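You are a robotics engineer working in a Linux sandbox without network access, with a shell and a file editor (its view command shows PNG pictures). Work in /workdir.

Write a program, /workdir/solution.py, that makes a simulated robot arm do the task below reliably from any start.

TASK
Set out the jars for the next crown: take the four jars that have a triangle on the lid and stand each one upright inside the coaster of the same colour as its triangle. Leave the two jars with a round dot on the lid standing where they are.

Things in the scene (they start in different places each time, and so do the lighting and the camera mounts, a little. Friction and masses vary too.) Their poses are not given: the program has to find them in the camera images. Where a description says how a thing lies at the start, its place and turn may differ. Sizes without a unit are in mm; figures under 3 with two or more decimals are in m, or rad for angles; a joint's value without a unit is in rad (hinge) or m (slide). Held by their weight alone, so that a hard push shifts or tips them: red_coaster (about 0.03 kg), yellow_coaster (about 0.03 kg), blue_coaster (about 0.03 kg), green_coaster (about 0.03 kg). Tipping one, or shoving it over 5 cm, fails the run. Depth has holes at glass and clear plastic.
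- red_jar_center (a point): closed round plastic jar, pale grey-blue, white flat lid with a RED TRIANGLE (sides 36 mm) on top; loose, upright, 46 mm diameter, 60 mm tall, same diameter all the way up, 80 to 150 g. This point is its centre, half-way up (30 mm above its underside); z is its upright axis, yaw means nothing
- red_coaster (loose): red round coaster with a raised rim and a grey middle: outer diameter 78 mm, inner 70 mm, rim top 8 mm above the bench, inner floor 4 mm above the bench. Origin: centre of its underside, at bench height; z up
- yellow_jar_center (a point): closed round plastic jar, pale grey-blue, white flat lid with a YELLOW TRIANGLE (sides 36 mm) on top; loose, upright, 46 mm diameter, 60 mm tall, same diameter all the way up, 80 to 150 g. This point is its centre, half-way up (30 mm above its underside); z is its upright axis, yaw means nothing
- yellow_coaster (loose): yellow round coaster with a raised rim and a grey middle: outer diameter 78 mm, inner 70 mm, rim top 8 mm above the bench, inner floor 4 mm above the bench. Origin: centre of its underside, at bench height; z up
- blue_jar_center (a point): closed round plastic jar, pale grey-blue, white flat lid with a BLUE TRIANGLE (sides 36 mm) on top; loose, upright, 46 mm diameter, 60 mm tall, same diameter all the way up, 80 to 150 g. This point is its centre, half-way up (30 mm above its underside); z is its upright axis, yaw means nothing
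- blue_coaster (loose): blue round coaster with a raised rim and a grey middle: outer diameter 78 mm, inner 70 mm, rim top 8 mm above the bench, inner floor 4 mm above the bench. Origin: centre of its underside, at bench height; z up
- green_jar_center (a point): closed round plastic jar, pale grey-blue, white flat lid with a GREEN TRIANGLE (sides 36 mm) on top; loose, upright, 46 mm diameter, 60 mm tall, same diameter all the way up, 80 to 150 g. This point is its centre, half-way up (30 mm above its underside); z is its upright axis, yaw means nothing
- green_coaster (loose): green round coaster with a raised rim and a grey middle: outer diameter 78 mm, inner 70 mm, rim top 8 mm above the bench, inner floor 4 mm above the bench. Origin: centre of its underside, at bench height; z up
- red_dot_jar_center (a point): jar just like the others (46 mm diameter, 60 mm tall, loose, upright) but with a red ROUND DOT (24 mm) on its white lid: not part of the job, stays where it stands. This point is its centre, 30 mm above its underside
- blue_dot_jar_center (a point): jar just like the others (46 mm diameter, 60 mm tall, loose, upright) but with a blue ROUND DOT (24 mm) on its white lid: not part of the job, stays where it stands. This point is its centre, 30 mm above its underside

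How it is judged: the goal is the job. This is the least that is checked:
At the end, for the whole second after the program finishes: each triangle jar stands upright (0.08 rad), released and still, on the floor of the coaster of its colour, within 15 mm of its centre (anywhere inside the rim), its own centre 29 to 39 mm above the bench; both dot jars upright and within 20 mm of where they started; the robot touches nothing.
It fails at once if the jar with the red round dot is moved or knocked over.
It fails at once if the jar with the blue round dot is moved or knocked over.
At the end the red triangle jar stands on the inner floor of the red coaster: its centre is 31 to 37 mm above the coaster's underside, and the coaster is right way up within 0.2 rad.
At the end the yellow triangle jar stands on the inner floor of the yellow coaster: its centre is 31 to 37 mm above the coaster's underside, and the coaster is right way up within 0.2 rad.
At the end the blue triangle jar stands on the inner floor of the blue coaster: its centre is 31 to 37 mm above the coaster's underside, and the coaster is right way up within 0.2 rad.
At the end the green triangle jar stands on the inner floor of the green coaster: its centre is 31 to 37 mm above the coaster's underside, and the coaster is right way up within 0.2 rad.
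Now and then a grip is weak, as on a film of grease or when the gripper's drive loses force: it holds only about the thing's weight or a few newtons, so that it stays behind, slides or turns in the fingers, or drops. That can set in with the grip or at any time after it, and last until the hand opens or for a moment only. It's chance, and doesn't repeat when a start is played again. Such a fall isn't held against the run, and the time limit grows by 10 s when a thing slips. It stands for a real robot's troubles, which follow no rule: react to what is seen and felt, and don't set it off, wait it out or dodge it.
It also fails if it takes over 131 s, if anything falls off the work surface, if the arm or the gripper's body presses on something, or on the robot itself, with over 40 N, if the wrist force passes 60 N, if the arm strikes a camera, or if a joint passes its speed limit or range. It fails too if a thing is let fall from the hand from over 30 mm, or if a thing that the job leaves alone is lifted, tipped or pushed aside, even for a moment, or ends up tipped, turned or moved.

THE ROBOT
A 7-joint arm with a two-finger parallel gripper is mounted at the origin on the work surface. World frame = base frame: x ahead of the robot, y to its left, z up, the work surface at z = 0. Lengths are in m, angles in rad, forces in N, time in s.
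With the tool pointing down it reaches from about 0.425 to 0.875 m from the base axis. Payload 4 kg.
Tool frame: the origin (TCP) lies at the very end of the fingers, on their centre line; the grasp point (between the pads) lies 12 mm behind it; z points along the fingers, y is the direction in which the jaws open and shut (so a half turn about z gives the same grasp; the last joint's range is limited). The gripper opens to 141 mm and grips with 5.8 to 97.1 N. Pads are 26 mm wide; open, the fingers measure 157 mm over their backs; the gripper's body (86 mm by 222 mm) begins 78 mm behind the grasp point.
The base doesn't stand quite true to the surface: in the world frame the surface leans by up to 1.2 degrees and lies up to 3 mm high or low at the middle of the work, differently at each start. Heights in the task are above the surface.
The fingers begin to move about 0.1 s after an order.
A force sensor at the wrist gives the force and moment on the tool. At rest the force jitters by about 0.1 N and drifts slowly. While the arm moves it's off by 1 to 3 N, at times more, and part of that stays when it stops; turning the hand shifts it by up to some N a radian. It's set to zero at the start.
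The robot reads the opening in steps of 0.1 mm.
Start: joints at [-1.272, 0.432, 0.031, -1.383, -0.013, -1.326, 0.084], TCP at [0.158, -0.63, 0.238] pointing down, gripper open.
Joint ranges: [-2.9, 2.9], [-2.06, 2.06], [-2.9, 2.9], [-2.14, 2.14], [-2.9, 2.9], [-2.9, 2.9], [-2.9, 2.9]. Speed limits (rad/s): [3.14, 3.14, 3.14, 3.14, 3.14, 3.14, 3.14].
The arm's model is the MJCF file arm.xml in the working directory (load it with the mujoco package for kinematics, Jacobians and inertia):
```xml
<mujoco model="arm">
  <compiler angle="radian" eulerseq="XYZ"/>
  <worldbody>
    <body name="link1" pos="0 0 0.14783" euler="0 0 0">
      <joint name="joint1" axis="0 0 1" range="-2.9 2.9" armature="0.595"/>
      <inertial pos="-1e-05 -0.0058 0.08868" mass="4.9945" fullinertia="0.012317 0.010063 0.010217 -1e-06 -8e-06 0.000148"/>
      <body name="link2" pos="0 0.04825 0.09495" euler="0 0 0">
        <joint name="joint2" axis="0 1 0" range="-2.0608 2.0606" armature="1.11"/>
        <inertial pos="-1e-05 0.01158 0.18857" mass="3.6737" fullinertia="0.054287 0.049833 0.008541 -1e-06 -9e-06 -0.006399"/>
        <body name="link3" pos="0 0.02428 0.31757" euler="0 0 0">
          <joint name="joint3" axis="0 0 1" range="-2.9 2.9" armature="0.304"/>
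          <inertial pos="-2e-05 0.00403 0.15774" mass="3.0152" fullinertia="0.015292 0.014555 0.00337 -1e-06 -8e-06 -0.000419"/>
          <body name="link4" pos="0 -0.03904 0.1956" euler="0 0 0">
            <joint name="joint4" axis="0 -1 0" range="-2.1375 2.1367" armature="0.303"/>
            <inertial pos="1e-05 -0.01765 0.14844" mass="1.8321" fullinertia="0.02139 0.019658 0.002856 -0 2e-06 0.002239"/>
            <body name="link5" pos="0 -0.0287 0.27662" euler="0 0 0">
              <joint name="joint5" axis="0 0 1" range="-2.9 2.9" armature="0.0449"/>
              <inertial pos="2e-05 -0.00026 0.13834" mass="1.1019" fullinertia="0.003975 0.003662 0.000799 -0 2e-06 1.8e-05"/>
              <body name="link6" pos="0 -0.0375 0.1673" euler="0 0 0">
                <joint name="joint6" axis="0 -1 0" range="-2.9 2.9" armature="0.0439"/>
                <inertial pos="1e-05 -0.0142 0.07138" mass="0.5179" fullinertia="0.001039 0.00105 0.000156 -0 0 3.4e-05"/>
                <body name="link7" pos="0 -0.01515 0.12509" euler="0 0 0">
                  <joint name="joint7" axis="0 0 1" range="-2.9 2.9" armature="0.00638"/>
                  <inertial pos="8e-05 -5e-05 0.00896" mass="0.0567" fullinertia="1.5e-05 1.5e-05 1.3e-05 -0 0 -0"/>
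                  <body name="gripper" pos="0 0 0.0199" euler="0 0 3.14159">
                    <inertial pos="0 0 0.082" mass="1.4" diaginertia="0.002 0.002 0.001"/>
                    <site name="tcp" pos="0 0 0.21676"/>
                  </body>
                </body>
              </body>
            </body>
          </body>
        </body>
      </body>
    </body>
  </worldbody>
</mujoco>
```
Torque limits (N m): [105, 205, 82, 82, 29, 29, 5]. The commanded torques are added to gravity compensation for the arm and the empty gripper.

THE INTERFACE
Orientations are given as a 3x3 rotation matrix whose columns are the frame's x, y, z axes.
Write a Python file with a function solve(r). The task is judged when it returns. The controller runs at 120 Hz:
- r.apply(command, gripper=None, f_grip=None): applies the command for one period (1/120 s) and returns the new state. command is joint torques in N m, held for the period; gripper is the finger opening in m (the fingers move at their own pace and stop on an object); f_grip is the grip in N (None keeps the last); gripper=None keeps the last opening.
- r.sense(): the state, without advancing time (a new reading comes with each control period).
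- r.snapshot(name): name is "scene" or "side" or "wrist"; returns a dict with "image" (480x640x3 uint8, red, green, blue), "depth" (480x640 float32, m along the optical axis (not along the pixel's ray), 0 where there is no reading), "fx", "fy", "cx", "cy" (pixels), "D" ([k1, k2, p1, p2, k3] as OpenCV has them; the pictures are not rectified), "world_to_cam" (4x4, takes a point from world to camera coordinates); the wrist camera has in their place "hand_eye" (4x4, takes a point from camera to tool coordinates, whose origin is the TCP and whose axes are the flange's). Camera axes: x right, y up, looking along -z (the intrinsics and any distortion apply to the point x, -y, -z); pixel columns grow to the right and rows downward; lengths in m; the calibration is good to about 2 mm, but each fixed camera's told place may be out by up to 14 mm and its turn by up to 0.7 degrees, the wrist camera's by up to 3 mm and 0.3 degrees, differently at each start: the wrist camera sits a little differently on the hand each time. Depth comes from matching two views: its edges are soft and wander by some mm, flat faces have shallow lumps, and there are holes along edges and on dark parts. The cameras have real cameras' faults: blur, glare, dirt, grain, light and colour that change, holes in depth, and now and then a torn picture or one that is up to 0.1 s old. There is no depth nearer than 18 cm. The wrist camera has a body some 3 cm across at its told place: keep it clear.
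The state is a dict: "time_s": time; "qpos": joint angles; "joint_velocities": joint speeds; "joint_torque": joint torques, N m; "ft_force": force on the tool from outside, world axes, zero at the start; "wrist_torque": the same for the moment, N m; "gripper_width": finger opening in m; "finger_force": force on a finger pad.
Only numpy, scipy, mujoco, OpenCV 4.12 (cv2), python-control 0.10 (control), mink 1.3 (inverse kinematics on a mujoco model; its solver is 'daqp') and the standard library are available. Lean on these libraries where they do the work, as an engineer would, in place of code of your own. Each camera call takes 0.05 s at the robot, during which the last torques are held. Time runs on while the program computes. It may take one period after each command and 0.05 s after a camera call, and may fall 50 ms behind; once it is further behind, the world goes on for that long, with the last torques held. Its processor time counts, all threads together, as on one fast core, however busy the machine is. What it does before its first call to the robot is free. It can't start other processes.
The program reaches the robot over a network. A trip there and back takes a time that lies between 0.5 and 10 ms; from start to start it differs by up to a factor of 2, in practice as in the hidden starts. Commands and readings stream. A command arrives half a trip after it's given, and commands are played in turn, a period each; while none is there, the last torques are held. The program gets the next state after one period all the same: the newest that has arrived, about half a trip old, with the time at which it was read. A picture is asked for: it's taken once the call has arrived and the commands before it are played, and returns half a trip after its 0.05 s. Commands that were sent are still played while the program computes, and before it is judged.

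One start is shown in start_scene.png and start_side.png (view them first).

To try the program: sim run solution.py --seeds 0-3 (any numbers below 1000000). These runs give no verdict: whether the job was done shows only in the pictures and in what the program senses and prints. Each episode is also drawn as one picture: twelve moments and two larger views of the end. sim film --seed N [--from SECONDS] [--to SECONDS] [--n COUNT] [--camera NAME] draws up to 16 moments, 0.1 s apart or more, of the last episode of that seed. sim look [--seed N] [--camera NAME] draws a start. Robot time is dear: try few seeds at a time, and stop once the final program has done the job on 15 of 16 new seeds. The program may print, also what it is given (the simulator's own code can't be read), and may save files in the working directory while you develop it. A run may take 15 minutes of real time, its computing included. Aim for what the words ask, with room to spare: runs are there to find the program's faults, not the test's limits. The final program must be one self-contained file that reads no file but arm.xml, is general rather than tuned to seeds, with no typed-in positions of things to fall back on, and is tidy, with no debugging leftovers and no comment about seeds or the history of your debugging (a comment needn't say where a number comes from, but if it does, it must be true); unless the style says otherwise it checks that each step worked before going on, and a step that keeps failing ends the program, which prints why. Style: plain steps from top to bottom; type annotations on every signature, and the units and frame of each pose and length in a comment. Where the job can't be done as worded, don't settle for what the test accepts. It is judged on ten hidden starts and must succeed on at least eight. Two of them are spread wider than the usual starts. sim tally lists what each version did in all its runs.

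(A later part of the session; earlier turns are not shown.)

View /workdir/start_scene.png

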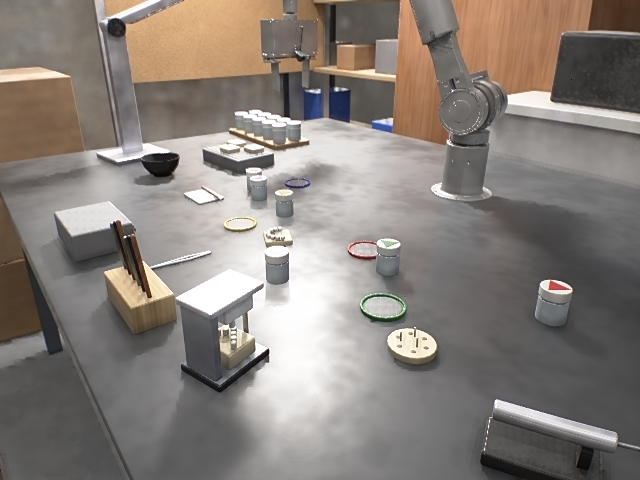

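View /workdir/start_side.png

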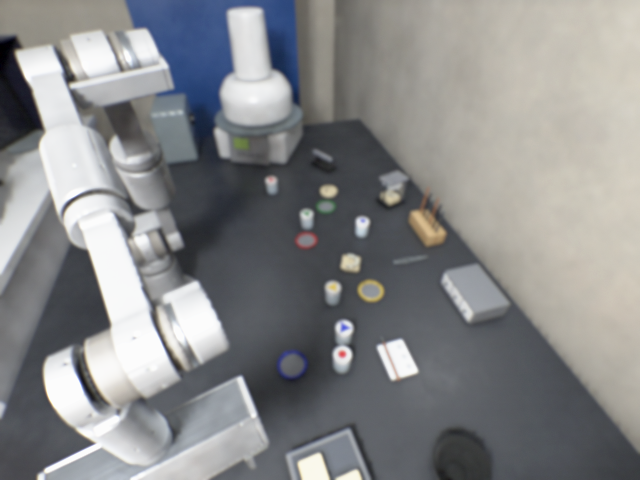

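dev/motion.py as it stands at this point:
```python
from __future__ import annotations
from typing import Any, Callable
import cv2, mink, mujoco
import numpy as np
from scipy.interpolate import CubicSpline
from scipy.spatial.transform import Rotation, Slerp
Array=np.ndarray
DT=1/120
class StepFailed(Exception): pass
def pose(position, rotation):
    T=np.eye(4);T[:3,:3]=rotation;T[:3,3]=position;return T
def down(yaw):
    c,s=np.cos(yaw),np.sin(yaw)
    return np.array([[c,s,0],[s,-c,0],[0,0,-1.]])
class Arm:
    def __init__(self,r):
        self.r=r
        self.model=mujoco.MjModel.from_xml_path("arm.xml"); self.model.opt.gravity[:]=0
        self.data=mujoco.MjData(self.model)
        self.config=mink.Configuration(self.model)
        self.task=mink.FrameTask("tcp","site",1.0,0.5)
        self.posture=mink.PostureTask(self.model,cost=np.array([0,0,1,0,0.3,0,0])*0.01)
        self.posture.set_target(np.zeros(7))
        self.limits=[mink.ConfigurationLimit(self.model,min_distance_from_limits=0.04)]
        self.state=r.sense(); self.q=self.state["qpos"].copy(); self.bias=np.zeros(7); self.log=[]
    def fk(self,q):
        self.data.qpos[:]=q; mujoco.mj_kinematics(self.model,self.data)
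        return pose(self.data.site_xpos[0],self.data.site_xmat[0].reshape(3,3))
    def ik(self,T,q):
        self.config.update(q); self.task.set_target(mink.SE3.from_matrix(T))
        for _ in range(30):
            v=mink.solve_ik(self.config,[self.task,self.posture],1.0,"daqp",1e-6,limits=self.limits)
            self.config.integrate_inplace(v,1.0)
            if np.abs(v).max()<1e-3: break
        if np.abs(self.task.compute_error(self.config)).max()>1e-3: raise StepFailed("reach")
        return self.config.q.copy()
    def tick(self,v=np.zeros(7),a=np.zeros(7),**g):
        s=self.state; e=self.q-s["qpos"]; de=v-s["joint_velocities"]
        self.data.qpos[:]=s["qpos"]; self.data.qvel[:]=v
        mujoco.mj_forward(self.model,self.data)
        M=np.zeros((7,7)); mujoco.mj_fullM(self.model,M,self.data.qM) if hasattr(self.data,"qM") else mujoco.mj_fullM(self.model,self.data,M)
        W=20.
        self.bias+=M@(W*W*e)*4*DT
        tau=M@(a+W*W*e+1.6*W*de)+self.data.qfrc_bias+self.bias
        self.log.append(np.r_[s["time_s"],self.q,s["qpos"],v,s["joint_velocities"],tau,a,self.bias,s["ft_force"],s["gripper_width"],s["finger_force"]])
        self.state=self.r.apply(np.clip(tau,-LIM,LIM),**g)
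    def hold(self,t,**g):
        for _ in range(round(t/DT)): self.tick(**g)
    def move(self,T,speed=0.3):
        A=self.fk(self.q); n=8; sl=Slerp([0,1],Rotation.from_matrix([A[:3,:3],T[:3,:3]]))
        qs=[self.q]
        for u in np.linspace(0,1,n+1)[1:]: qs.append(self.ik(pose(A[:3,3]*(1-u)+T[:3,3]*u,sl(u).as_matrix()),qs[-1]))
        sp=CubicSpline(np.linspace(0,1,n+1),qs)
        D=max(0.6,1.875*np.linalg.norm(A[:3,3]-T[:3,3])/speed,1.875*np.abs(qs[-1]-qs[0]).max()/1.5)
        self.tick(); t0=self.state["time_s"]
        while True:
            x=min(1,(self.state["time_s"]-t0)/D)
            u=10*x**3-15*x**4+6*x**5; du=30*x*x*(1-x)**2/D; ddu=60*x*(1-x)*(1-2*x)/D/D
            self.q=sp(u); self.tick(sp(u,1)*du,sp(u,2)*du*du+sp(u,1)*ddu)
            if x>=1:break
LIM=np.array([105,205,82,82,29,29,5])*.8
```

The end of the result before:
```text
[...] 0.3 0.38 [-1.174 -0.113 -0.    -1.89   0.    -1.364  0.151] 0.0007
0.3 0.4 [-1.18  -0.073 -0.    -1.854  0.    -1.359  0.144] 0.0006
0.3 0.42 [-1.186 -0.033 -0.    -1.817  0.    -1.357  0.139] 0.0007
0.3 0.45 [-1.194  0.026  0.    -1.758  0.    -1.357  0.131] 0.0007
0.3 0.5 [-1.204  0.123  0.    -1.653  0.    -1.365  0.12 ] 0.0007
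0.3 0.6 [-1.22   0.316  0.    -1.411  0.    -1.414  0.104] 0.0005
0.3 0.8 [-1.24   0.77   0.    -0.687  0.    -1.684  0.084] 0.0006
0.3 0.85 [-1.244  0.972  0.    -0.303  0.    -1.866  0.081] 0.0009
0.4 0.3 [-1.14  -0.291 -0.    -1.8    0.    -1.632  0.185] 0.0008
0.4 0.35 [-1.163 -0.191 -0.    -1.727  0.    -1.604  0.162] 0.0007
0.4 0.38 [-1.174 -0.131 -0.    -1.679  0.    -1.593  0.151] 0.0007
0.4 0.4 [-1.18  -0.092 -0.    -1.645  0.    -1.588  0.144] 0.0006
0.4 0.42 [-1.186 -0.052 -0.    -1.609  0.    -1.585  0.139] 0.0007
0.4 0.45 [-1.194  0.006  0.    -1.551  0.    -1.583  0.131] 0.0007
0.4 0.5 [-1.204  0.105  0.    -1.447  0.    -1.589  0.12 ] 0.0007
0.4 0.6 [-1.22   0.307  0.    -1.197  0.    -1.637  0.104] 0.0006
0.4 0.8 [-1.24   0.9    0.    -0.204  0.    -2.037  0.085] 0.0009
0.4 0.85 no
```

```bash
cd /workdir && cat > dev/survey.py <<'E'
import sys; sys.path.insert(0,"dev")
import pickle,glob,numpy as np
exec(open("dev/motion.py").read())
def solve(r):
    a=Arm(r); shots=[]
    for az in (-1.0,-0.67,-0.33,0,0.33,0.67,1.0):
        a.move(pose([.56*np.cos(az),.56*np.sin(az),.29],down(az)),0.35); a.hold(0.4)
        p=r.snapshot("wrist"); a.tick(); p["tool"]=a.fk(a.state["qpos"]); shots.append(p)
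    a.move(pose([.56*np.cos(.6),.56*np.sin(.6),.16],down(0)),0.2); a.hold(1,gripper=0.07)
    p=r.snapshot("wrist"); a.tick(); p["tool"]=a.fk(a.state["qpos"]); shots.append(p)
    a.move(pose([.56*np.cos(.6),.56*np.sin(.6),.13],down(0)),0.03); a.hold(1)
    pickle.dump((shots,np.array(a.log)),open("dev/sv%d.pkl"%len(glob.glob("dev/sv*.pkl")),"wb"))
E
sim run dev/survey.py --seeds 1-3; python -c "import matplotlib"; cat > dev/v.py <<'E'
import pickle,cv2,numpy as np,sys
sys.path.insert(0,"dev")
from motion import *
np.set_printoptions(precision=3,suppress=True,linewidth=200)
class R:
    def sense(s): return {"qpos":np.zeros(7)}
a=Arm(R())
for k in range(3):
    sh,L=pickle.load(open(f"dev/sv{k}.pkl","rb"))
    ims=[p["image"][:,:,::-1] for p in sh]; d=sh[3]["depth"]
    ims.append(cv2.applyColorMap(np.clip((d-.35)/.25*255,0,255).astype(np.uint8),cv2.COLORMAP_TURBO))
    cv2.imwrite(f"dev/sv{k}.png",np.vstack([np.hstack(ims[i:i+3]) for i in (0,3,6)]))
    if k==0:
      for l in L[::24]:
        if l[0]<5 or l[0]>11: print(round(l[0],2),(a.fk(l[8:15])-a.fk(l[1:8]))[:3,3]*1e3,(l[1:8]-l[8:15])*1e3,l[43:50],l[50:53])
E
python dev/v.py
```

View /workdir/dev/sv0.png

```text
seed 1: stopped at 0.00 s: the program stopped with an error, or used up its computing time (0.0 s)
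  peaks (forces smoothed over 0.04 s; joint_speed as a share of its limit): {'wrist_N': 0.0, 'joint_speed': 0.0}
  printed:
    Traceback (most recent call last):
      File "/workdir/dev/survey.py", line 7, in solve
        a.move(pose([.56*np.cos(az),.56*np.sin(az),.29],down(az)),0.35); a.hold(0.4)
        ~~~~~~^^^^^^^^^^^^^^^^^^^^^^^^^^^^^^^^^^^^^^^^^^^^^^^^^^^^^^^^^
      File "<string>", line 55, in move
      File "<string>", line 41, in tick
    TypeError: mj_fullM(): incompatible function arguments. The following argument types are supported:
        1. (m: mujoco._structs.MjModel, d: mujoco._structs.MjData, dst: typing.Annotated[numpy.typing.NDArray[numpy.float64], "[m, n]", "flags.writeable", "flags.c_contiguous"]) -> None
    
    Invoked with: <mujoco._structs.MjModel object at 0x7fc91ebd3a70>, array([[0., 0., 0., 0., 0., 0., 0.],
           [0., 0., 0., 0., 0., 0., 0.],
           [0., 0., 0., 0., 0., 0., 0.],
           [0., 0., 0., 0., 0., 0., 0.],
           [0., 0., 0., 0., 0., 0., 0.],
           [0., 0., 0., 0., 0., 0., 0.],
           [0., 0., 0., 0., 0., 0., 0.]]), array([ 2.33049142e+00,  4.05128196e+00, -1.56671632e-01,  1.11732297e+00,
            1.68183982e-01,  1.07310061e+00,  1.10260299e+00,  1.19774291e-02,
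           -7.85981145e-01,  1.65524734e-02,  1.25334125e-01, -5.24578330e-02,
            1.86905411e-01,  5.81255685e-02,  2.25939355e-01,  1.22756864e-01,
           -4.65898983e-03,  1.17951455e-01,  4.08185440e-02,  5.04584654e-02,
            1.94174081e-02,  7.39300050e-03, -3.26903702e-07,  2.48070048e-04,
            9.13613101e-06, -9.18989890e-04,  4.09584764e-06, -1.01000025e-03])
seed 2: stopped at 0.00 s: the program stopped with an error, or used up its computing time (0.0 s)
  peaks (forces smoothed over 0.04 s; joint_speed as a share of its limit): {'wrist_N': 0.0, 'joint_speed': 0.0}
  printed:
    Traceback (most recent call last):
      File "/workdir/dev/survey.py", line 7, in solve
        a.move(pose([.56*np.cos(az),.56*np.sin(az),.29],down(az)),0.35); a.hold(0.4)
        ~~~~~~^^^^^^^^^^^^^^^^^^^^^^^^^^^^^^^^^^^^^^^^^^^^^^^^^^^^^^^^^
      File "<string>", line 55, in move
      File "<string>", line 41, in tick
    TypeError: mj_fullM(): incompatible function arguments. The following argument types are supported:
        1. (m: mujoco._structs.MjModel, d: mujoco._structs.MjData, dst: typing.Annotated[numpy.typing.NDArray[numpy.float64], "[m, n]", "flags.writeable", "flags.c_contiguous"]) -> None
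    
    Invoked with: <mujoco._structs.MjModel object at 0x7f48a536f3b0>, array([[0., 0., 0., 0., 0., 0., 0.],
           [0., 0., 0., 0., 0., 0., 0.],
           [0., 0., 0., 0., 0., 0., 0.],
           [0., 0., 0., 0., 0., 0., 0.],
           [0., 0., 0., 0., 0., 0., 0.],
           [0., 0., 0., 0., 0., 0., 0.],
           [0., 0., 0., 0., 0., 0., 0.]]), array([ 2.32926302e+00,  4.05006936e+00, -1.56616991e-01,  1.11657855e+00,
            1.68250648e-01,  1.07215998e+00,  1.10194105e+00,  1.20339734e-02,
           -7.85044187e-01,  1.66099661e-02,  1.25411873e-01, -5.24166654e-02,
            1.86853429e-01,  5.80950531e-02,  2.25880587e-01,  1.22756864e-01,
           -4.61973265e-03,  1.17620509e-01,  4.08547364e-02,  5.09664836e-02,
            1.94156817e-02,  7.39300050e-03, -3.26423971e-07,  2.45985768e-04,
            9.13712137e-06, -9.19925155e-04,  3.97313678e-06, -1.00998006e-03])
seed 3: stopped at 0.00 s: the program stopped with an error, or used up its computing time (0.0 s)
  peaks (forces smoothed over 0.04 s; joint_speed as a share of its limit): {'wrist_N': 0.0, 'joint_speed': 0.0}
  printed:
    Traceback (most recent call last):
      File "/workdir/dev/survey.py", line 7, in solve
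        a.move(pose([.56*np.cos(az),.56*np.sin(az),.29],down(az)),0.35); a.hold(0.4)
        ~~~~~~^^^^^^^^^^^^^^^^^^^^^^^^^^^^^^^^^^^^^^^^^^^^^^^^^^^^^^^^^
      File "<string>", line 55, in move
      File "<string>", line 41, in tick
    TypeError: mj_fullM(): incompatible function arguments. The following argument types are supported:
        1. (m: mujoco._structs.MjModel, d: mujoco._structs.MjData, dst: typing.Annotated[numpy.typing.NDArray[numpy.float64], "[m, n]", "flags.writeable", "flags.c_contiguous"]) -> None
    
    Invoked with: <mujoco._structs.MjModel object at 0x7fcc375c4cb0>, array([[0., 0., 0., 0., 0., 0., 0.],
           [0., 0., 0., 0., 0., 0., 0.],
           [0., 0., 0., 0., 0., 0., 0.],
           [0., 0., 0., 0., 0., 0., 0.],
           [0., 0., 0., 0., 0., 0., 0.],
           [0., 0., 0., 0., 0., 0., 0.],
           [0., 0., 0., 0., 0., 0., 0.]]), array([ 2.33075331e+00,  4.05151830e+00, -1.56717518e-01,  1.11753130e+00,
            1.68089460e-01,  1.07334625e+00,  1.10281592e+00,  1.19664785e-02,
           -7.86205676e-01,  1.65022534e-02,  1.25309989e-01, -5.24315268e-02,
            1.86927835e-01,  5.80801193e-02,  2.25965020e-01,  1.22756864e-01,
           -4.67110863e-03,  1.18058030e-01,  4.07826280e-02,  5.03025942e-02,
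            1.93886390e-02,  7.39300050e-03, -3.26289952e-07,  2.48713793e-04,
            8.91734478e-06, -9.18731005e-04,  4.36687581e-06, -1.01000168e-03])
3 run
Traceback (most recent call last):
  File "/workdir/dev/v.py", line 9, in <module>
    sh,L=pickle.load(open(f"dev/sv{k}.pkl","rb"))
                     ~~~~^^^^^^^^^^^^^^^^^^^^^^^
FileNotFoundError: [Errno 2] No such file or directory: 'dev/sv0.pkl'
```

```text
The path /workdir/dev/sv0.png does not exist. Please provide a valid path.
```

```bash
cd /workdir && sed -i 's/mujoco.mj_fullM(self.model,M,self.data.qM) if hasattr(self.data,"qM") else //' dev/motion.py && sim run dev/survey.py --seeds 1 && sim run dev/survey.py --seeds 2-3 | tail; python dev/v.py
```

View /workdir/dev/sv0.png

```text
seed 1: stopped at 0.63 s: the force at the wrist passed 60 N (0.63 s)
  peaks (forces smoothed over 0.04 s; joint_speed as a share of its limit): {'wrist_N': 62.3, 'joint_speed': 0.54}
seed 1 drawn, picture: /workdir/pics/film_5_1.png
1 run
seed 2: stopped at 0.54 s: the force at the wrist passed 60 N (0.54 s)
  peaks (forces smoothed over 0.04 s; joint_speed as a share of its limit): {'wrist_N': 64.18, 'joint_speed': 0.65}
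seed 3: stopped at 0.56 s: the force at the wrist passed 60 N (0.56 s)
  peaks (forces smoothed over 0.04 s; joint_speed as a share of its limit): {'wrist_N': 62.32, 'joint_speed': 0.64}
seed 2 drawn, picture: /workdir/pics/film_7_2.png
seed 3 drawn, picture: /workdir/pics/film_7_3.png
2 run
Traceback (most recent call last):
  File "/workdir/dev/v.py", line 9, in <module>
    sh,L=pickle.load(open(f"dev/sv{k}.pkl","rb"))
                     ~~~~^^^^^^^^^^^^^^^^^^^^^^^
FileNotFoundError: [Errno 2] No such file or directory: 'dev/sv0.pkl'
```

```text
The path /workdir/dev/sv0.png does not exist. Please provide a valid path.
```

```bash
cd /workdir && cat > dev/ident.py <<'E'
import pickle,numpy as np
def solve(r):
    s=r.sense(); L=[]
    for j,amp in enumerate([10,14,7,6,2.0,2.0,0.5]):
        for k in range(60):
            t=np.zeros(7); t[j]=amp*(1 if k<12 else -1 if k<36 else 1 if k<48 else 0)
            L.append(np.r_[s["time_s"],t,s["qpos"],s["joint_velocities"],s["joint_torque"],s["ft_force"]])
            s=r.apply(t)
    pickle.dump(np.array(L),open("dev/id.pkl","wb"))
E
sim run dev/ident.py --seeds 1; cat > dev/v2.py <<'E'
import pickle,numpy as np
np.set_printoptions(precision=3,suppress=True,linewidth=220)
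L=pickle.load(open("dev/id.pkl","rb"))
for j in range(7):
    S=L[60*j:60*j+60]; print("joint",j+1, S[0,1+j]); print(" v",S[:44,15+j]); print(" dq",np.diff(S[:45,8+j])*120); print(" tq",S[:24,22+j]-S[0,22+j])
print(L[:10,0]*120)
E
python dev/v2.py; python -c "import matplotlib"
```

```text
seed 1: ran (4.81 s)
  peaks (forces smoothed over 0.04 s; joint_speed as a share of its limit): {'wrist_N': 7.52, 'joint_speed': 0.38}
seed 1 drawn, picture: /workdir/pics/film_8_1.png
1 run
joint 1 10.0
 v [-0.003 -0.002  0.096  0.141  0.149  0.178  0.228  0.237  0.224  0.227  0.264  0.317  0.363  0.395  0.236  0.112 -0.002 -0.078 -0.147 -0.076  0.001 -0.001 -0.021 -0.104 -0.185 -0.248 -0.262 -0.247 -0.244 -0.273 -0.319
 -0.367 -0.397 -0.408 -0.412 -0.428 -0.452 -0.484 -0.332 -0.192 -0.055 -0.001 -0.014 -0.001]
 dq [-0.006 -0.008  0.029  0.122  0.207  0.236  0.161  0.219  0.271  0.289  0.318  0.333  0.373  0.357  0.291  0.223  0.157  0.17   0.095  0.003 -0.085 -0.143 -0.158 -0.17  -0.15  -0.187 -0.231 -0.274 -0.306 -0.329 -0.346
 -0.364 -0.385 -0.415 -0.44  -0.463 -0.484 -0.473 -0.469 -0.456 -0.373 -0.062  0.055 -0.03 ]
 tq [  0.      0.019   3.031   6.56    9.035   7.491   5.793   9.252  10.799   8.79    6.759   5.639   6.08    6.815   0.683  -1.045  -1.826  -3.944  -4.309 -15.56  -13.678  -9.966  -7.909  -3.674]
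joint 2 14.0
 v [-0.    -0.     0.013  0.018  0.015  0.015  0.022  0.041  0.054  0.067  0.077  0.089  0.09   0.094 -0.    -0.002  0.001  0.002 -0.001  0.002 -0.008 -0.051 -0.092 -0.108 -0.103 -0.098 -0.093 -0.094 -0.105 -0.121 -0.144
 -0.158 -0.155 -0.149 -0.155 -0.161 -0.177 -0.19  -0.049  0.001 -0.016 -0.026  0.001 -0.   ]
 dq [-0.01  -0.007  0.002  0.01   0.023  0.031  0.04   0.049  0.06   0.068  0.08   0.083  0.095  0.093  0.064  0.031  0.001 -0.021 -0.045 -0.062 -0.064 -0.062 -0.074 -0.092 -0.103 -0.098 -0.103 -0.112 -0.124 -0.134 -0.139
 -0.146 -0.153 -0.161 -0.167 -0.173 -0.182 -0.178 -0.128 -0.056  0.007  0.049  0.085  0.08 ]
 tq [  0.      0.019  12.814  13.779  14.231  13.926  13.099  12.573  12.432  12.605  12.915  13.172  13.447  13.198 -12.156 -14.185 -14.275 -14.186 -14.249 -14.213 -13.454 -10.069 -10.618 -12.855]
joint 3 7.0
 v [-0.001  0.002  0.093  0.183  0.271  0.302  0.263  0.259  0.269  0.328  0.417  0.487  0.508  0.526  0.265  0.017 -0.017 -0.008 -0.079 -0.164 -0.113 -0.021 -0.025 -0.118 -0.203 -0.276 -0.354 -0.383 -0.37  -0.366 -0.399
 -0.457 -0.516 -0.55  -0.571 -0.582 -0.609 -0.651 -0.422 -0.229 -0.038 -0.001  0.066  0.083]
 dq [-0.029 -0.024 -0.     0.011  0.068  0.293  0.273  0.28   0.337  0.406  0.429  0.485  0.525  0.474  0.453  0.385 -0.086 -0.089 -0.123 -0.034 -0.071 -0.095 -0.12  -0.156 -0.247 -0.324 -0.339 -0.358 -0.385 -0.414 -0.449
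 -0.491 -0.528 -0.559 -0.586 -0.615 -0.65  -0.607 -0.513 -0.472 -0.164  0.167 -0.047 -0.008]
 tq [ 0.     0.001  4.53   4.479  4.538  6.749  7.668  6.808  6.451  5.212  4.378  4.854  6.088  6.209 -0.66  -0.624 -7.205 -6.668 -4.799 -4.34  -8.489 -9.038 -6.33  -4.187]
joint 4 6.0
 v [-0.001 -0.001  0.028  0.03   0.052  0.104  0.137  0.147  0.123  0.135  0.165  0.174  0.175  0.195  0.019  0.003 -0.001 -0.004 -0.    -0.003 -0.027 -0.067 -0.107 -0.135 -0.163 -0.18  -0.175 -0.176 -0.201 -0.219 -0.233
 -0.246 -0.274 -0.291 -0.307 -0.336 -0.357 -0.368 -0.159 -0.108 -0.069 -0.002 -0.     0.003]
 dq [ 0.012 -0.007  0.02   0.064  0.093  0.113  0.122  0.126  0.157  0.153  0.157  0.18   0.197  0.184  0.072 -0.056 -0.055  0.011 -0.01  -0.04  -0.061 -0.083 -0.119 -0.155 -0.163 -0.162 -0.196 -0.204 -0.204 -0.227 -0.252
 -0.267 -0.282 -0.306 -0.333 -0.347 -0.358 -0.352 -0.234 -0.057 -0.023 -0.002  0.074  0.09 ]
 tq [ 0.    -0.062  5.42   5.981  5.238  4.498  4.983  5.865  6.505  5.414  5.097  5.743  5.735  5.312 -2.02  -5.675 -5.956 -5.899 -5.887 -5.881 -5.148 -4.633 -4.901 -5.107]
joint 5 2.0
 v [-0.002 -0.002  0.095  0.183  0.281  0.361  0.44   0.513  0.58   0.64   0.705  0.76   0.812  0.871  0.561  0.333  0.045 -0.074 -0.211 -0.13  -0.187 -0.354 -0.424 -0.473 -0.533 -0.526 -0.51  -0.583 -0.675 -0.734 -0.776
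 -0.843 -0.897 -0.924 -0.918 -0.933 -0.968 -1.014 -0.703 -0.465 -0.249 -0.233 -0.035  0.02 ]
 dq [-0.017  0.034  0.166  0.257  0.339  0.428  0.502  0.572  0.64   0.707  0.76   0.821  0.881  0.804  0.417  0.139 -0.065 -0.156 -0.098 -0.243 -0.309 -0.391 -0.465 -0.535 -0.518 -0.544 -0.599 -0.666 -0.725 -0.784 -0.854
 -0.902 -0.938 -0.946 -0.965 -0.995 -1.036 -0.988 -0.789 -0.637 -0.325  0.017  0.122  0.252]
 tq [ 0.    -0.03   1.506  1.481  1.348  1.448  1.394  1.373  1.412  1.46   1.454  1.455  1.52   1.431 -0.704 -0.843 -0.326 -1.105 -0.959 -2.275 -1.295 -0.79  -1.329 -1.275]
joint 6 2.0
 v [ 0.001  0.003  0.188  0.359  0.466  0.308  0.441  0.449  0.5    0.619  0.698  0.761  0.794  0.815  0.4    0.225  0.34   0.087 -0.002 -0.092 -0.256 -0.359 -0.397 -0.467 -0.498 -0.567 -0.617 -0.661 -0.722 -0.783 -0.845
 -0.9   -0.944 -0.98  -1.023 -1.069 -1.116 -1.162 -0.729 -0.538 -0.636 -0.355 -0.238 -0.048]
 dq [ 0.143  0.155  0.162  0.166  0.341  0.46   0.423  0.519  0.604  0.685  0.762  0.802  0.835  0.827  0.759  0.297  0.101  0.081 -0.166 -0.228 -0.277 -0.397 -0.459 -0.5   -0.57  -0.614 -0.669 -0.727 -0.787 -0.853 -0.91
 -0.959 -1.002 -1.045 -1.091 -1.136 -1.182 -1.175 -1.082 -0.609 -0.378 -0.358 -0.063  0.083]
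 tq [ 0.     0.033  1.08   1.038  1.131  2.662  1.083  1.912  1.54   1.228  1.439  1.439  1.581  1.604  0.094 -1.032 -2.449 -0.558 -1.405 -1.123 -0.751 -1.077 -1.371 -1.214]
joint 7 0.5
 v [ 0.001  0.001  0.138  0.265  0.388  0.469  0.533  0.583  0.622  0.65   0.669  0.686  0.695  0.708  0.099  0.032 -0.125 -0.301 -0.425 -0.514 -0.571 -0.605 -0.632 -0.648 -0.66  -0.667 -0.673 -0.666 -0.682 -0.693 -0.705
 -0.709 -0.712 -0.718 -0.714 -0.717 -0.717 -0.722 -0.114 -0.036  0.16   0.328  0.441  0.523]
 dq [-0.009  0.012  0.27   0.408  0.51   0.591  0.658  0.707  0.747  0.775  0.791  0.81   0.82   0.813  0.62  -0.484 -0.615 -0.619 -0.593 -0.602 -0.614 -0.628 -0.649 -0.665 -0.682 -0.697 -0.727 -0.817 -0.826 -0.828 -0.832
 -0.835 -0.836 -0.84  -0.841 -0.845 -0.845 -0.82  -0.577  0.543  0.647  0.659  0.656  0.65 ]
 tq [ 0.     0.005  0.29   0.317  0.221  0.173  0.241  0.266  0.222  0.155  0.236  0.247  0.237  0.139  0.087 -0.475 -0.248 -0.182 -0.087 -0.145 -0.095 -0.17  -0.178 -0.199]
[0.    0.996 2.004 3.    3.996 5.004 6.    6.996 8.004 9.   ]
```

```bash
cd /workdir && cat > dev/v3.py <<'E'
import pickle,numpy as np,mujoco
from scipy.ndimage import gaussian_filter1d as g
np.set_printoptions(precision=3,suppress=True,linewidth=220)
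L=pickle.load(open("dev/id.pkl","rb"))
m=mujoco.MjModel.from_xml_path("arm.xml");m.opt.gravity[:]=0;d=mujoco.MjData(m)
u=np.roll(L[:,1:8],1,0); q=L[:,8:15]; v=L[:,15:22]
qs=g(q,2,axis=0);vs=np.gradient(qs,axis=0)*120;acc=np.gradient(vs,axis=0)*120
T=[]
for i in range(len(q)):
    d.qpos[:]=qs[i];d.qvel[:]=vs[i];d.qacc[:]=acc[i];mujoco.mj_inverse(m,d);T.append(d.qfrc_inverse.copy())
M=np.zeros((7,7));mujoco.mj_fullM(m,d,M);print(M)
um=g((u+np.roll(u,1,0))/2,2,axis=0)
res=um-np.array(T)
for j in range(7):
    s=slice(60*j+3,60*j+50)
    A=np.c_[g(np.tanh(v[:,j]/.01),2),vs[:,j],np.ones(len(q))][s]
    c,*_=np.linalg.lstsq(A,res[s,j],rcond=None);print(j+1,c,np.std(A@c-res[s,j]))
    th=np.cumsum((v[:,j]+np.roll(v[:,j],1))/240); x=(th-q[:,j])[60*j:60*j+50]; print((x-x[0])*1e3)
E
python dev/v3.py
```

```text
[[ 2.276 -0.151  1.045  0.025  0.218  0.026 -0.001]
 [-0.151  4.009  0.18  -0.755  0.069  0.065 -0.   ]
 [ 1.045  0.18   1.101  0.017  0.182  0.048 -0.001]
 [ 0.025 -0.755  0.017  1.083 -0.061  0.108  0.   ]
 [ 0.218  0.069  0.182 -0.061  0.127 -0.004  0.   ]
 [ 0.026  0.065  0.048  0.108 -0.004  0.123 -0.   ]
 [-0.001 -0.    -0.001  0.     0.    -0.     0.007]]
1 [ 3.467 -4.795 -0.186] 1.746079502523993
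[ 0.     0.032  0.488  1.231  1.427  1.066  0.797  1.387  1.479  1.099  0.732  0.504  0.56   0.607  0.259 -0.716 -2.115 -3.751 -6.11  -7.831 -8.162 -7.448 -6.352 -5.553 -5.334 -5.887 -6.457 -6.652 -6.414 -6.017 -5.736
 -5.707 -5.86  -6.005 -5.962 -5.803 -5.612 -5.474 -4.93  -3.201 -0.428  2.444  2.899  2.374  2.607  1.83   1.349  1.022  1.028  0.94 ]
2 [11.009 -8.969 -0.725] 1.120715409935054
[ 0.     0.08   0.19   0.303  0.353  0.285  0.18   0.111  0.094  0.097  0.128  0.149  0.2    0.18  -0.198 -0.737 -1.001 -0.998 -0.818 -0.441  0.052  0.334  0.252  0.033 -0.078 -0.064 -0.043  0.036  0.14   0.232  0.245
  0.147  0.057  0.061  0.138  0.214  0.246  0.232  0.716  1.583  1.988  1.754  1.242  0.532 -0.01  -0.034  0.345  0.53   0.379  0.257]
3 [ 2.536 -0.971 -0.31 ] 0.5722478047791375
[ 0.     0.245  0.84   1.991  3.795  5.62   5.533  5.43   5.294  4.97   4.69   4.881  4.983  4.917  4.263  1.666 -1.537 -0.921 -0.545 -0.532 -1.4   -1.365 -0.766 -0.359 -0.394 -0.335 -0.257 -0.501 -0.654 -0.514 -0.25
 -0.073 -0.034 -0.078 -0.096 -0.019  0.144  0.31   0.896  2.454  5.273  6.477  5.351  6.362  6.781  6.108  5.67   5.399  5.275  5.199]
4 [ 4.559 -4.397 -0.343] 0.3773535471822305
[ 0.    -0.103  0.066  0.141 -0.056 -0.18  -0.119  0.044  0.114 -0.118 -0.141 -0.036 -0.078 -0.18  -0.824 -1.334 -0.858 -0.418 -0.532 -0.461 -0.251 -0.128 -0.156 -0.174 -0.122 -0.192 -0.323 -0.154 -0.021 -0.067 -0.06
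  0.04   0.094  0.09   0.146  0.24   0.245  0.208  0.943  1.784  1.524  1.417  1.424  0.82   0.213  0.203  0.464  0.454  0.18   0.077]
5 [ 0.959  0.041 -0.04 ] 0.15863057053134272
[ 0.     0.124  0.233  0.008 -0.198 -0.349 -0.583 -0.792 -1.006 -1.255 -1.539 -1.766 -2.061 -2.391 -3.119 -2.868 -2.453 -2.035 -1.925 -2.528 -1.821 -1.499 -1.483 -1.349 -1.082 -1.18  -0.961 -0.528 -0.217 -0.043  0.196
  0.567  0.834  1.061  1.266  1.592  1.959  2.329  3.407  5.12   7.451  8.156  6.903  5.826  4.028  1.642  1.396  1.728  1.233  1.128]
6 [ 0.823  0.311 -0.021] 0.10743793056175054
[ 0.    -1.174 -1.668 -0.736  1.321  1.707  0.993  1.175  0.802  0.434  0.214 -0.058 -0.261 -0.52  -2.353 -6.081 -6.201 -5.262 -5.581 -4.589 -4.136 -4.397 -4.242 -4.016 -3.869 -3.561 -3.377 -3.126 -2.832 -2.543 -2.221
 -1.905 -1.598 -1.264 -0.901 -0.527 -0.163  0.198  2.108  5.846  6.03   5.046  5.556  4.883  4.391  4.517  4.309  4.083  3.914  3.736]
7 [ 0.321  0.163 -0.013] 0.08789945090432862
[  0.      0.083   0.561  -0.007  -0.685  -1.366  -2.117  -2.951  -3.824  -4.746  -5.712  -6.657  -7.649  -8.639 -12.05  -16.672 -13.024  -9.676  -7.548  -6.518  -6.022  -5.811  -5.73   -5.659  -5.572  -5.422  -5.195
  -4.713  -3.524  -2.368  -1.291  -0.251   0.78    1.789   2.82    3.868   4.931   5.976   9.326  13.51    9.502   6.146   3.862   2.414   1.581   1.064   0.714   0.379   0.064  -0.287]
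```

```bash
cd /workdir && python - <<'E'
s=open("dev/motion.py").read()
s=s.replace("""        W=20.
        self.bias+=M@(W*W*e)*4*DT
        tau=M@(a+W*W*e+1.6*W*de)+self.data.qfrc_bias+self.bias
""","""        self.bias+=self.KP*e*self.KI*DT
        tau=M@a+self.KP*e+self.KD*de+self.data.qfrc_bias+self.bias+self.FF*FC*np.tanh(v/0.01)
        if self.extra: tau,self.prev=self.prev,tau
        if np.abs(de).max()>1.0: raise RuntimeError("osc")
""").replace("self.log=[]","self.log=[]; self.KP=np.array([500,900,250,300,35,35,5.]); self.KD=np.array([24,44,12,12,1.8,1.8,.22]); self.KI=3; self.FF=.8; self.extra=False; self.prev=np.zeros(7)")
s+="FC=np.array([2.5,9,2.2,3.8,.9,.8,.3])\n"
open("dev/motion.py","w").write(s)
E
cat > dev/survey.py <<'E'
import pickle,glob,numpy as np
exec(open("dev/motion.py").read())
def solve(r):
  a=Arm(r); shots=[]
  try:
    for az in (-1.0,-0.67,-0.33,0,0.33,0.67,1.0):
        a.move(pose([.56*np.cos(az),.56*np.sin(az),.29],down(az)),0.35); a.hold(0.4)
        p=r.snapshot("wrist"); a.tick(); p["tool"]=a.fk(a.state["qpos"]); shots.append(p)
    a.move(pose([.56*np.cos(.6),.56*np.sin(.6),.16],down(0)),0.2); a.hold(1,gripper=0.07)
    p=r.snapshot("wrist"); a.tick(); p["tool"]=a.fk(a.state["qpos"]); shots.append(p)
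    a.move(pose([.56*np.cos(.6),.56*np.sin(.6),.13],down(0)),0.03); a.hold(1)
    a.extra=True
    a.move(pose([.56*np.cos(.2),.56*np.sin(.2),.16],down(0)),0.2); a.hold(1)
  finally:
    pickle.dump((shots,np.array(a.log)),open("dev/sv%d.pkl"%len(glob.glob("dev/sv*.pkl")),"wb"))
E
cat > dev/v.py <<'E'
import pickle,cv2,numpy as np,sys
sys.path.insert(0,"dev")
from motion import *
import matplotlib; matplotlib.use("Agg"); import matplotlib.pyplot as plt
class R:
    def sense(s): return {"qpos":np.zeros(7)}
a=Arm(R())
for k in sys.argv[1:]:
    sh,L=pickle.load(open(f"dev/sv{k}.pkl","rb"))
    f,ax=plt.subplots(5,figsize=(18,12),sharex=True);t=L[:,0]
    ax[0].plot(t,[(a.fk(l[8:15])-a.fk(l[1:8]))[:3,3]*1e3 for l in L]);ax[1].plot(t,(L[:,1:8]-L[:,8:15])*1e3);ax[1].legend(list("1234567"))
    ax[2].plot(t,L[:,22:29]);ax[3].plot(t,L[:,29:36]);ax[4].plot(t,L[:,50:53]);[x.grid() for x in ax];plt.tight_layout();plt.savefig(f"dev/log{k}.png")
    ims=[p["image"][:,:,::-1] for p in sh]; d=sh[3]["depth"]
    ims.append(cv2.applyColorMap(np.clip((d-.35)/.25*255,0,255).astype(np.uint8),cv2.COLORMAP_TURBO))
    cv2.imwrite(f"dev/sv{k}.png",np.vstack([np.hstack(ims[i:i+3]) for i in (0,3,6)]))
E
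sim run dev/survey.py --seeds 1; python dev/v.py 0
```

View /workdir/dev/log0.png

View /workdir/dev/sv0.png

```text
seed 1: ran (21.43 s)
  peaks (forces smoothed over 0.04 s; joint_speed as a share of its limit): {'wrist_N': 3.8, 'joint_speed': 0.23}
seed 1 drawn, picture: /workdir/pics/film_9_1.png
1 run
```

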